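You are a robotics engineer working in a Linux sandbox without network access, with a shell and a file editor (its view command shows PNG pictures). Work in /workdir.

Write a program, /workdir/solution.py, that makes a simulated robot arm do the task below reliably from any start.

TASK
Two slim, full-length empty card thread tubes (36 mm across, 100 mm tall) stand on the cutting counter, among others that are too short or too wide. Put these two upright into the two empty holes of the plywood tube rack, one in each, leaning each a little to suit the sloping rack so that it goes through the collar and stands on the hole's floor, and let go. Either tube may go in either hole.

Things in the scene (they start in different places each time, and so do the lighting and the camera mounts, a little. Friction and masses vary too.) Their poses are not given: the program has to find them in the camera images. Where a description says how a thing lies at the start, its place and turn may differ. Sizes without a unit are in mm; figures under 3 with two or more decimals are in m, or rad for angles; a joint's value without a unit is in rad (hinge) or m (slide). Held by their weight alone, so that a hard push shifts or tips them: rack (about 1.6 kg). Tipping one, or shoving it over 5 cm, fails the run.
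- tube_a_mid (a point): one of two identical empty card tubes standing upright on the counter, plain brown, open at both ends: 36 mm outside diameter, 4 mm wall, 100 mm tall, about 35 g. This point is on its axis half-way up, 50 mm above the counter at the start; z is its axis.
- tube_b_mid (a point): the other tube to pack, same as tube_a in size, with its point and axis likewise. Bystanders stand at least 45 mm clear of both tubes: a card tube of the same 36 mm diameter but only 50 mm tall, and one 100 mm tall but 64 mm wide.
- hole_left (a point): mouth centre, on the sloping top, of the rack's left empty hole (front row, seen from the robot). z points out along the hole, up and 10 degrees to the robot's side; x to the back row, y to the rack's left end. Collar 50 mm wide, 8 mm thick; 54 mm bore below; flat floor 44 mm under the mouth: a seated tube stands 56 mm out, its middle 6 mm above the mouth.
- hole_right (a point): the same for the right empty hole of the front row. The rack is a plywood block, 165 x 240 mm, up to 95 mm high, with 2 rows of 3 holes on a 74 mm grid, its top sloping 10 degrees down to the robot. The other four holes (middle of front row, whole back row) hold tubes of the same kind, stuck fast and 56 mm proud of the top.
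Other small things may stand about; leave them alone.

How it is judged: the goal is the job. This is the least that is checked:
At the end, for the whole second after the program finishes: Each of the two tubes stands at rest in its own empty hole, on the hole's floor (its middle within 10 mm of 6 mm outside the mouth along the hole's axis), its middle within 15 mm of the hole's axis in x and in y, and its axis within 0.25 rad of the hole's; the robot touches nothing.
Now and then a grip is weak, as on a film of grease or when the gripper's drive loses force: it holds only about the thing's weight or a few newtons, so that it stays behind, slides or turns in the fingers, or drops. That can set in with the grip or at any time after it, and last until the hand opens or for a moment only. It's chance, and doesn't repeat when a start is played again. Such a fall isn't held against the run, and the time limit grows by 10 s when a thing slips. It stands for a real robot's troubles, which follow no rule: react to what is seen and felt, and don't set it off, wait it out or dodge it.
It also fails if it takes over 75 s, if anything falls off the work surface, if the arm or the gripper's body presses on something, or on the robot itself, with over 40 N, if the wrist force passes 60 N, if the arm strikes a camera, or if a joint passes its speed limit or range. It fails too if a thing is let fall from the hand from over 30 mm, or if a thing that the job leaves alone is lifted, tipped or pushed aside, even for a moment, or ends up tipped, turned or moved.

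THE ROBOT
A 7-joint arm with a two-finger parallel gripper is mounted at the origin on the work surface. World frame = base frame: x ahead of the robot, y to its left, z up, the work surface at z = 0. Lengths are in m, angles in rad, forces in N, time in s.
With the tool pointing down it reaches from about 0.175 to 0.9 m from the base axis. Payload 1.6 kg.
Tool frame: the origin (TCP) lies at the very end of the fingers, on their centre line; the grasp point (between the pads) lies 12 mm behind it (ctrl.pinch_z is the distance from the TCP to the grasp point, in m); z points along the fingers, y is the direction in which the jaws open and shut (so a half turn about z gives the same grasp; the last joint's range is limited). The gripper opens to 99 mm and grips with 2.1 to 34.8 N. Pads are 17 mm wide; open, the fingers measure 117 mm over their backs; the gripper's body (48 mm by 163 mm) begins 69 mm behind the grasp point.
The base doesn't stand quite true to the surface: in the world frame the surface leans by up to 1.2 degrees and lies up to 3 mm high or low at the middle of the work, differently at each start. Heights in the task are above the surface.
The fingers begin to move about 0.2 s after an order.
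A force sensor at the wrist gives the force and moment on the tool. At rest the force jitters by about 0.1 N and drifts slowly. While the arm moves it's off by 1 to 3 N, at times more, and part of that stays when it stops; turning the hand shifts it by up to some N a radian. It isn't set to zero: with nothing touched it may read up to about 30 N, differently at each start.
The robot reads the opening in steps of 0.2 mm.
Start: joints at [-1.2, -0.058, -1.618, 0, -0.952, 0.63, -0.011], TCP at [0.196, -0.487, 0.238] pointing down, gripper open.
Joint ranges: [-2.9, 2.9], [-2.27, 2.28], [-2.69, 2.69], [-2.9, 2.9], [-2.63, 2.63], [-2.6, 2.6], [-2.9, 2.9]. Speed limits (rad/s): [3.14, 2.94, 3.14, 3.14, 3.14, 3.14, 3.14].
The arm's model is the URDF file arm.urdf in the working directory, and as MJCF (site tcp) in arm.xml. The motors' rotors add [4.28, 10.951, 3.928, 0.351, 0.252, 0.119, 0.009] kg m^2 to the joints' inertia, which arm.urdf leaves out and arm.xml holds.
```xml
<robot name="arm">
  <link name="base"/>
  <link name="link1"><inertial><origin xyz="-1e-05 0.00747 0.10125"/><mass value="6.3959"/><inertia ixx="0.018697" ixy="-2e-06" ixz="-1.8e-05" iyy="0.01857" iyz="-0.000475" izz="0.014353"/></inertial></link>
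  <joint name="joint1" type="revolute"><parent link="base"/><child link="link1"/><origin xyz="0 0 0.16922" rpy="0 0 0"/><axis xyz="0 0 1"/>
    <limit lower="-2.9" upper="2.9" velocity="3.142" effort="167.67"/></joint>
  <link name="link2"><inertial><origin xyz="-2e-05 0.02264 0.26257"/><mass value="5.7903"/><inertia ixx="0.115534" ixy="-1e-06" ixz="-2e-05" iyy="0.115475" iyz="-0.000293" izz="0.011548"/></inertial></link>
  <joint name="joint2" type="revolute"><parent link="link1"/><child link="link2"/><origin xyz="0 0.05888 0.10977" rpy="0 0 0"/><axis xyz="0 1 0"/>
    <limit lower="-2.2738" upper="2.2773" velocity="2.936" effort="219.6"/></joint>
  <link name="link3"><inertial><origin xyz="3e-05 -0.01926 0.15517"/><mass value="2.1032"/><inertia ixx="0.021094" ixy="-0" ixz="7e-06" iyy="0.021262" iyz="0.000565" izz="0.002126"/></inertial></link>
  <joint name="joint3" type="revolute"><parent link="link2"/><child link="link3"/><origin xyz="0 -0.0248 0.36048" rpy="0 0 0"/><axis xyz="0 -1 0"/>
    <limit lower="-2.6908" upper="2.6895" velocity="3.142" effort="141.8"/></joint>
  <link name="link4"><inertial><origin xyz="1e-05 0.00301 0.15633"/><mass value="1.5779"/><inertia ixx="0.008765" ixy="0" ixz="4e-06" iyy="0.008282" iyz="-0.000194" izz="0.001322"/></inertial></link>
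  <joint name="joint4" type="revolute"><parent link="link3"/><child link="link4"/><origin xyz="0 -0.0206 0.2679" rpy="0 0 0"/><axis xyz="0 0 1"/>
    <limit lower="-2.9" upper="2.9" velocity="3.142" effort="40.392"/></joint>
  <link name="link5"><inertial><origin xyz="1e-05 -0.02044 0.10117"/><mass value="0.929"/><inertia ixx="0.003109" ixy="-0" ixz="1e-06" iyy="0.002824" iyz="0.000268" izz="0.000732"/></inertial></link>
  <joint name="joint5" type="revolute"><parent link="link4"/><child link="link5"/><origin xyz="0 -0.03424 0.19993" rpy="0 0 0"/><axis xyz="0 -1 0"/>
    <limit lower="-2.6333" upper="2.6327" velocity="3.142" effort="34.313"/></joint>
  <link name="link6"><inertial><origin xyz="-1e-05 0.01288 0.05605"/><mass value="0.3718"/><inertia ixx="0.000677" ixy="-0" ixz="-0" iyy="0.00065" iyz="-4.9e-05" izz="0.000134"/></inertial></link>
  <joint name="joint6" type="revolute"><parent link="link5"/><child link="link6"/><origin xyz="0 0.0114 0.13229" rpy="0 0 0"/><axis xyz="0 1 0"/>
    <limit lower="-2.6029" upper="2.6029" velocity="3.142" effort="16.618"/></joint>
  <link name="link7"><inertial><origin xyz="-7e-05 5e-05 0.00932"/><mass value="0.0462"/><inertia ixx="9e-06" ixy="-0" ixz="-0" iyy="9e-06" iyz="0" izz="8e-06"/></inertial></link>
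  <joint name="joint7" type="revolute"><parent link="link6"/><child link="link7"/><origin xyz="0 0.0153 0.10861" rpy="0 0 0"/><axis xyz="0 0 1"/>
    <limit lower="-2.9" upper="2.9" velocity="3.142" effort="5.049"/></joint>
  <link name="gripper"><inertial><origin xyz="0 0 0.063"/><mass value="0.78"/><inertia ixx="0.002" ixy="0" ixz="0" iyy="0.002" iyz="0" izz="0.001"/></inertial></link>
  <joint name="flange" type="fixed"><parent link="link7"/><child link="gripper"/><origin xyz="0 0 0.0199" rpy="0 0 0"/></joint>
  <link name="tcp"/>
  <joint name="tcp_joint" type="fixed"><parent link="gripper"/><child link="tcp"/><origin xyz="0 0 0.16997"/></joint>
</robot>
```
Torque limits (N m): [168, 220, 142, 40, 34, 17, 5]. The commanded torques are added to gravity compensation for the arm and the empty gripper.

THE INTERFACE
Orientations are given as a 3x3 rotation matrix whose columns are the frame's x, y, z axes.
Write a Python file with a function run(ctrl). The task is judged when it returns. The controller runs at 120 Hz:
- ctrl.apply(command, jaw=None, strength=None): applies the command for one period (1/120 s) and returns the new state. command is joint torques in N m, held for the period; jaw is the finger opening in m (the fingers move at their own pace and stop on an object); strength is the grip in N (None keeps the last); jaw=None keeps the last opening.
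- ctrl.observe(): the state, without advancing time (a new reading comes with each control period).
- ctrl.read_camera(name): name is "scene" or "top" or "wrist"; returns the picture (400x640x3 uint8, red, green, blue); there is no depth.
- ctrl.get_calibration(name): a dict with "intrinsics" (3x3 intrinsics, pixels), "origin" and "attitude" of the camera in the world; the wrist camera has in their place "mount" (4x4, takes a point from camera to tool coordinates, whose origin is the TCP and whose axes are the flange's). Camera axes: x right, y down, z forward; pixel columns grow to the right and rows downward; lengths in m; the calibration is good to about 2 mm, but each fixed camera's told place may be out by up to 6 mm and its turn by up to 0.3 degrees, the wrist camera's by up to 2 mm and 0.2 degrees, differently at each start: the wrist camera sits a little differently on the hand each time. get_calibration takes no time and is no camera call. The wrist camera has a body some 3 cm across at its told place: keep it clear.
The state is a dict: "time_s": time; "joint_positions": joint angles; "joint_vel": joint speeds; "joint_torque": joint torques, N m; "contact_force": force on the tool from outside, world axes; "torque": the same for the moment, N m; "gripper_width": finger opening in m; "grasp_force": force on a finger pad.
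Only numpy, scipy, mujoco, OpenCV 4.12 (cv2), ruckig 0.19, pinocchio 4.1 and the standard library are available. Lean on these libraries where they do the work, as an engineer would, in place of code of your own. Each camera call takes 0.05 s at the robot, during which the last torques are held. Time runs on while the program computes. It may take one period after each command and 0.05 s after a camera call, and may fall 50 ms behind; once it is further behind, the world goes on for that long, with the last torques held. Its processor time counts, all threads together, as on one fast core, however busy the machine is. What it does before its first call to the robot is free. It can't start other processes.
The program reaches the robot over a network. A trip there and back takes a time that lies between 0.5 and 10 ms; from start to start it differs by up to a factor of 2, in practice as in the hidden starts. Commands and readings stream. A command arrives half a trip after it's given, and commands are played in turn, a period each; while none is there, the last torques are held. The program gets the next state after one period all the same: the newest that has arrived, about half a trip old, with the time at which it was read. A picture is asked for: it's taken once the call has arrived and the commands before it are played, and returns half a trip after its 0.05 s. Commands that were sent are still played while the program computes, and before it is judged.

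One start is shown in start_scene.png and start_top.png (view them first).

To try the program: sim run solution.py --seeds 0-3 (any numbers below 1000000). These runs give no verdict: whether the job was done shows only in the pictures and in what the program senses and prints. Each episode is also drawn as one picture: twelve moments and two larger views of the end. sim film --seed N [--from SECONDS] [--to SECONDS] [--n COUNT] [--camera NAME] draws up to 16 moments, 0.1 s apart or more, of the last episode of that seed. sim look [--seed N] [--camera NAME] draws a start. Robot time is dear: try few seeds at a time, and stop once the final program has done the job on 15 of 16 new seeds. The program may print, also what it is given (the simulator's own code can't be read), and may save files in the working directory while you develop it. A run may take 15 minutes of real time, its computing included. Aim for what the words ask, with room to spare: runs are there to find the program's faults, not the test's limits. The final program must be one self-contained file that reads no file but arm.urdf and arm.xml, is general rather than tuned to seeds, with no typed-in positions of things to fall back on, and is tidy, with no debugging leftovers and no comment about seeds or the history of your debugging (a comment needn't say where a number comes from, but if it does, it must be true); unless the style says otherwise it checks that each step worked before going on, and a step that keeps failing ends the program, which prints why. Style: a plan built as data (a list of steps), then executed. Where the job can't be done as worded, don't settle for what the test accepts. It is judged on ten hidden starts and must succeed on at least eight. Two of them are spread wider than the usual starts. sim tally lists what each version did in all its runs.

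View /workdir/start_scene.png

View /workdir/start_top.png

```bash
cd /workdir; ls -la; cat arm.xml; sim --help; sim run --help; sim look --help; nproc
```

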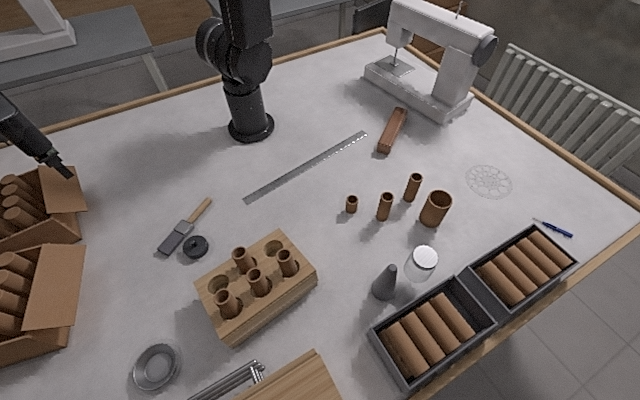

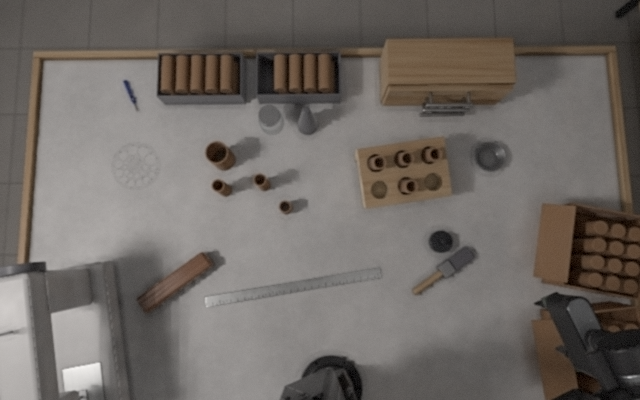

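```text
total 720
drwxr-xr-x  3 agent agent   4096 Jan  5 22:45 .
drwxr-xr-x 23 root  root    4096 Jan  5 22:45 ..
-rw-r--r--  1 agent agent   3472 Jan  1  1970 arm.urdf
-rw-r--r--  1 agent agent   2408 Jan  1  1970 arm.xml
drwxr-xr-x  2 agent agent   4096 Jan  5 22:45 pics
-rw-r--r--  1 agent agent 401419 Jan  1  1970 start_scene.png
-rw-r--r--  1 agent agent 309061 Jan  1  1970 start_top.png
<mujoco model="arm">
  <compiler angle="radian" eulerseq="XYZ"/>
  <worldbody>
    <body name="link1" pos="0 0 0.16922" euler="0 0 0">
      <joint name="joint1" axis="0 0 1" range="-2.9 2.9" armature="4.28"/>
      <inertial pos="-1e-05 0.00747 0.10125" mass="6.3959" fullinertia="0.018697 0.01857 0.014353 -2e-06 -1.8e-05 -0.000475"/>
      <body name="link2" pos="0 0.05888 0.10977" euler="0 0 0">
        <joint name="joint2" axis="0 1 0" range="-2.2738 2.2773" armature="11"/>
        <inertial pos="-2e-05 0.02264 0.26257" mass="5.7903" fullinertia="0.115534 0.115475 0.011548 -1e-06 -2e-05 -0.000293"/>
        <body name="link3" pos="0 -0.0248 0.36048" euler="0 0 0">
          <joint name="joint3" axis="0 -1 0" range="-2.6908 2.6895" armature="3.93"/>
          <inertial pos="3e-05 -0.01926 0.15517" mass="2.1032" fullinertia="0.021094 0.021262 0.002126 -0 7e-06 0.000565"/>
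          <body name="link4" pos="0 -0.0206 0.2679" euler="0 0 0">
            <joint name="joint4" axis="0 0 1" range="-2.9 2.9" armature="0.351"/>
            <inertial pos="1e-05 0.00301 0.15633" mass="1.5779" fullinertia="0.008765 0.008282 0.001322 0 4e-06 -0.000194"/>
            <body name="link5" pos="0 -0.03424 0.19993" euler="0 0 0">
              <joint name="joint5" axis="0 -1 0" range="-2.6333 2.6327" armature="0.252"/>
              <inertial pos="1e-05 -0.02044 0.10117" mass="0.929" fullinertia="0.003109 0.002824 0.000732 -0 1e-06 0.000268"/>
              <body name="link6" pos="0 0.0114 0.13229" euler="0 0 0">
                <joint name="joint6" axis="0 1 0" range="-2.6029 2.6029" armature="0.119"/>
                <inertial pos="-1e-05 0.01288 0.05605" mass="0.3718" fullinertia="0.000677 0.00065 0.000134 -0 -0 -4.9e-05"/>
                <body name="link7" pos="0 0.0153 0.10861" euler="0 0 0">
                  <joint name="joint7" axis="0 0 1" range="-2.9 2.9" armature="0.00923"/>
                  <inertial pos="-7e-05 5e-05 0.00932" mass="0.0462" fullinertia="9e-06 9e-06 8e-06 -0 -0 0"/>
                  <body name="gripper" pos="0 0 0.0199" euler="0 0 0">
                    <inertial pos="0 0 0.063" mass="0.78" diaginertia="0.002 0.002 0.001"/>
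                    <site name="tcp" pos="0 0 0.16997"/>
                  </body>
                </body>
              </body>
            </body>
          </body>
        </body>
      </body>
    </body>
  </worldbody>
</mujoco>usage: sim [-h] {run,look,film,tally} ...

positional arguments:
  {run,look,film,tally}

options:
  -h, --help            show this help message and exit
usage: sim run [-h] [--seeds SEEDS] [--film] program

positional arguments:
  program

options:
  -h, --help     show this help message and exit
  --seeds SEEDS
  --film
usage: sim look [-h] [--seed SEED] [--camera CAMERA]

options:
  -h, --help       show this help message and exit
  --seed SEED
  --camera CAMERA
4
```

```bash
cd /workdir; for s in 1 2 3 4 5 6; do sim look --seed $s --camera top; done; sim look --seed 1 --camera wrist; sim look --seed 1; ls pics; sim tally
```

```text
picture: /workdir/pics/look_1.png
picture: /workdir/pics/look_2.png
picture: /workdir/pics/look_3.png
picture: /workdir/pics/look_4.png
picture: /workdir/pics/look_5.png
picture: /workdir/pics/look_6.png
picture: /workdir/pics/look_7.png
picture: /workdir/pics/look_8.png
look_1.png
look_2.png
look_3.png
look_4.png
look_5.png
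look_6.png
look_7.png
look_8.png
no runs yet
```

```bash
cd /workdir; python3 -c "
import cv2,numpy as np
I=[cv2.imread(f'pics/look_{i}.png') for i in range(1,9)]
print([i.shape for i in I])
I=[cv2.resize(i,(640,400)) for i in I]
cv2.imwrite('m.png',np.vstack([np.hstack(I[i:i+2]) for i in range(0,8,2)]))"
```

View /workdir/m.png

```text
[(400, 640, 3), (400, 640, 3), (400, 640, 3), (400, 640, 3), (400, 640, 3), (400, 640, 3), (400, 640, 3), (400, 640, 3)]
```

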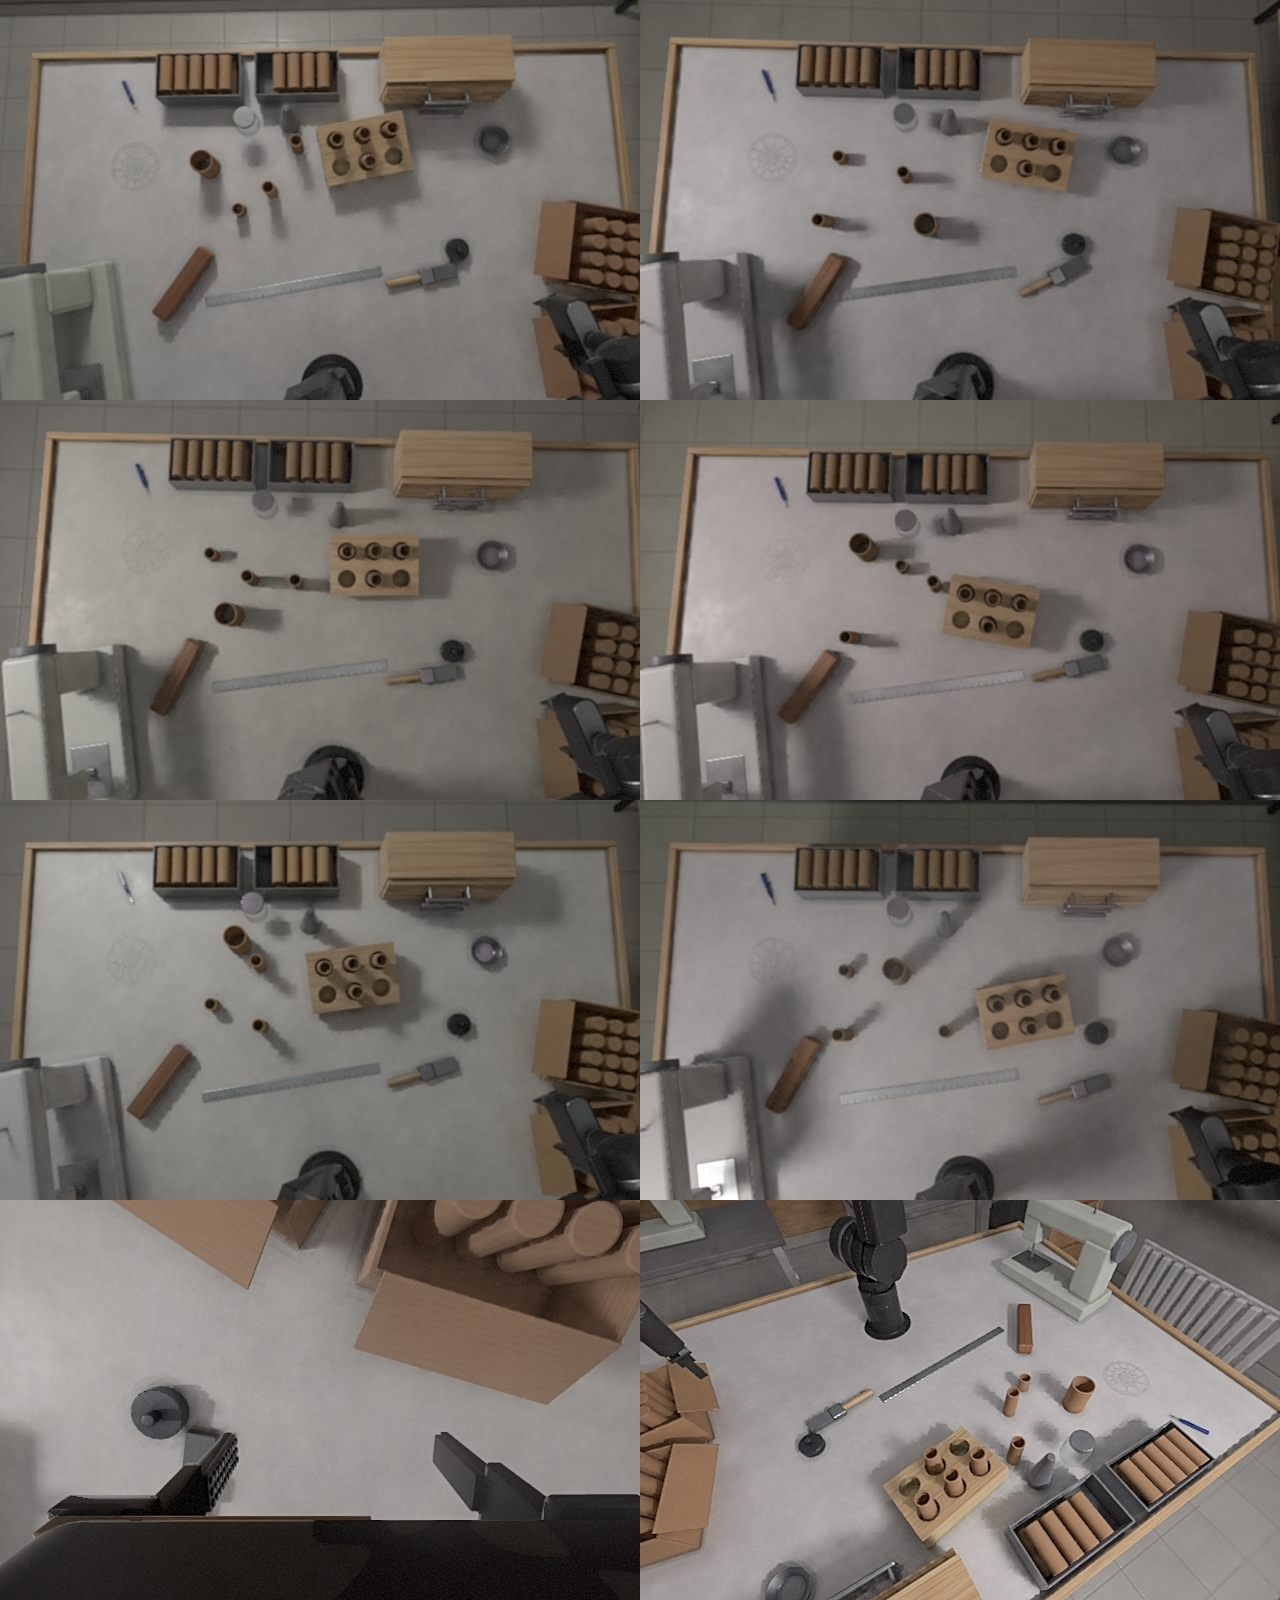

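```bash
cd /workdir; mkdir -p data; cat > p0.py <<'E'
import numpy as np, pickle, time
def run(ctrl):
    np.set_printoptions(precision=4,suppress=True)
    for n in ("scene","top","wrist"): print(n, ctrl.get_calibration(n))
    print(ctrl.observe(), ctrl.pinch_z, [a for a in dir(ctrl) if a[0]!='_'])
    for i in range(5): print(ctrl.apply(np.zeros(7))["time_s"])
    ctrl.read_camera("top")
    print(ctrl.observe()["time_s"])
    for i in range(5): print(ctrl.apply(np.zeros(7)))
E
sim run p0.py --seeds 1
```

```text
seed 1: ran (1.43 s)
  peaks (forces smoothed over 0.04 s; joint_speed as a share of its limit): {'wrist_N': 0.02, 'joint_speed': 0.0}
  printed:
    scene {'intrinsics': array([[293.3032,   0.    , 324.0161],
           [  0.    , 293.3032, 204.2148],
           [  0.    ,   0.    ,   1.    ]]), 'origin': array([ 0.8854, -0.1902,  0.7157]), 'attitude': array([[ 0.5066,  0.7059, -0.4951],
           [ 0.8622, -0.4166,  0.2881],
           [-0.0028, -0.5728, -0.8197]])}
    top {'intrinsics': array([[437.3797,   0.    , 322.9018],
           [  0.    , 437.3797, 194.3306],
           [  0.    ,   0.    ,   1.    ]]), 'origin': array([0.3857, 0.0223, 1.2536]), 'attitude': array([[-0.0201, -0.9938,  0.1096],
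           [-0.9998,  0.0202, -0.0004],
           [-0.0018, -0.1096, -0.994 ]])}
    wrist {'intrinsics': array([[316.5166,   0.    , 316.3235],
           [  0.    , 316.5166, 192.3328],
           [  0.    ,   0.    ,   1.    ]]), 'mount': array([[ 0.0011,  0.9686,  0.2485, -0.0663],
           [-1.    ,  0.0011,  0.0001,  0.012 ],
           [-0.0001, -0.2485,  0.9686, -0.1487],
           [ 0.    ,  0.    ,  0.    ,  1.    ]])}
    {'time_s': 0.0, 'joint_positions': array([-1.2003, -0.0572, -1.6185,  0.    , -0.9519,  0.6298, -0.0113]), 'joint_vel': array([-0.0008, -0.    ,  0.001 ,  0.0008,  0.0006,  0.0007,  0.0004]), 'joint_torque': array([  0.2694, -18.863 ,  21.1141,  -0.4754,   1.5155,  -0.0014,
             0.0126]), 'contact_force': array([ 0.7961, -5.6014, -2.4726]), 'torque': array([-0.0658, -0.0166, -0.0022]), 'grasp_force': 0.0, 'gripper_width': 0.09903600000000001} 0.0115 ['IKError', 'apply', 'get_calibration', 'observe', 'pinch_z', 'read_camera']
    0.0083
    0.0167
    0.025
    0.0333
    0.0417
    0.0917
    {'time_s': 0.1, 'joint_positions': array([-1.2003, -0.0572, -1.6185,  0.0001, -0.952 ,  0.6298, -0.0113]), 'joint_vel': array([ 0.0004,  0.0006, -0.0012,  0.0002, -0.0012, -0.0004,  0.0001]), 'joint_torque': array([  0.2842, -18.8377,  21.0297,  -0.4871,   1.4807,   0.0137,
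             0.0127]), 'contact_force': array([ 1.0034, -5.6305, -2.4358]), 'torque': array([-0.0715, -0.0099, -0.0024]), 'grasp_force': 0.0, 'gripper_width': 0.09903600000000001}
    {'time_s': 0.1083, 'joint_positions': array([-1.2003, -0.0572, -1.6185,  0.    , -0.952 ,  0.6298, -0.0113]), 'joint_vel': array([ 0.0003,  0.0005,  0.0008,  0.0001, -0.    , -0.0001, -0.0001]), 'joint_torque': array([  0.2718, -18.8194,  21.0595,  -0.4768,   1.4717,  -0.0208,
             0.0026]), 'contact_force': array([ 0.983 , -5.6972, -2.4492]), 'torque': array([-0.0661, -0.0103,  0.0026]), 'grasp_force': 0.0, 'gripper_width': 0.09903600000000001}
    {'time_s': 0.1167, 'joint_positions': array([-1.2003, -0.0572, -1.6185,  0.0001, -0.9519,  0.6298, -0.0113]), 'joint_vel': array([-0.0006,  0.    , -0.0006,  0.0004,  0.0003, -0.0002, -0.0002]), 'joint_torque': array([  0.2835, -18.8028,  21.0417,  -0.5102,   1.4793,  -0.0042,
             0.0078]), 'contact_force': array([ 1.0197, -5.6112, -2.5444]), 'torque': array([-0.0699, -0.007 , -0.0017]), 'grasp_force': 0.0, 'gripper_width': 0.09903600000000001}
    {'time_s': 0.125, 'joint_positions': array([-1.2003, -0.0572, -1.6185,  0.    , -0.952 ,  0.6298, -0.0113]), 'joint_vel': array([-0.0002,  0.0002,  0.0002,  0.0001, -0.0003,  0.0007, -0.0007]), 'joint_torque': array([  0.2815, -18.8204,  21.0498,  -0.4853,   1.4881,  -0.0068,
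            -0.0138]), 'contact_force': array([ 0.8726, -5.315 , -2.5031]), 'torque': array([-0.0698, -0.0115, -0.0009]), 'grasp_force': 0.0, 'gripper_width': 0.09903600000000001}
    {'time_s': 0.1333, 'joint_positions': array([-1.2003, -0.0572, -1.6185,  0.0001, -0.9519,  0.6298, -0.0113]), 'joint_vel': array([ 0.0001,  0.0013,  0.0006,  0.0003, -0.0009, -0.0002,  0.0008]), 'joint_torque': array([  0.2847, -18.8301,  21.0269,  -0.4851,   1.4831,  -0.0331,
             0.0024]), 'contact_force': array([ 0.8051, -5.5697, -2.573 ]), 'torque': array([-0.0662, -0.0087, -0.0074]), 'grasp_force': 0.0, 'gripper_width': 0.09903600000000001}
seed 1 drawn, picture: /workdir/pics/film_1_1.png
1 run
```

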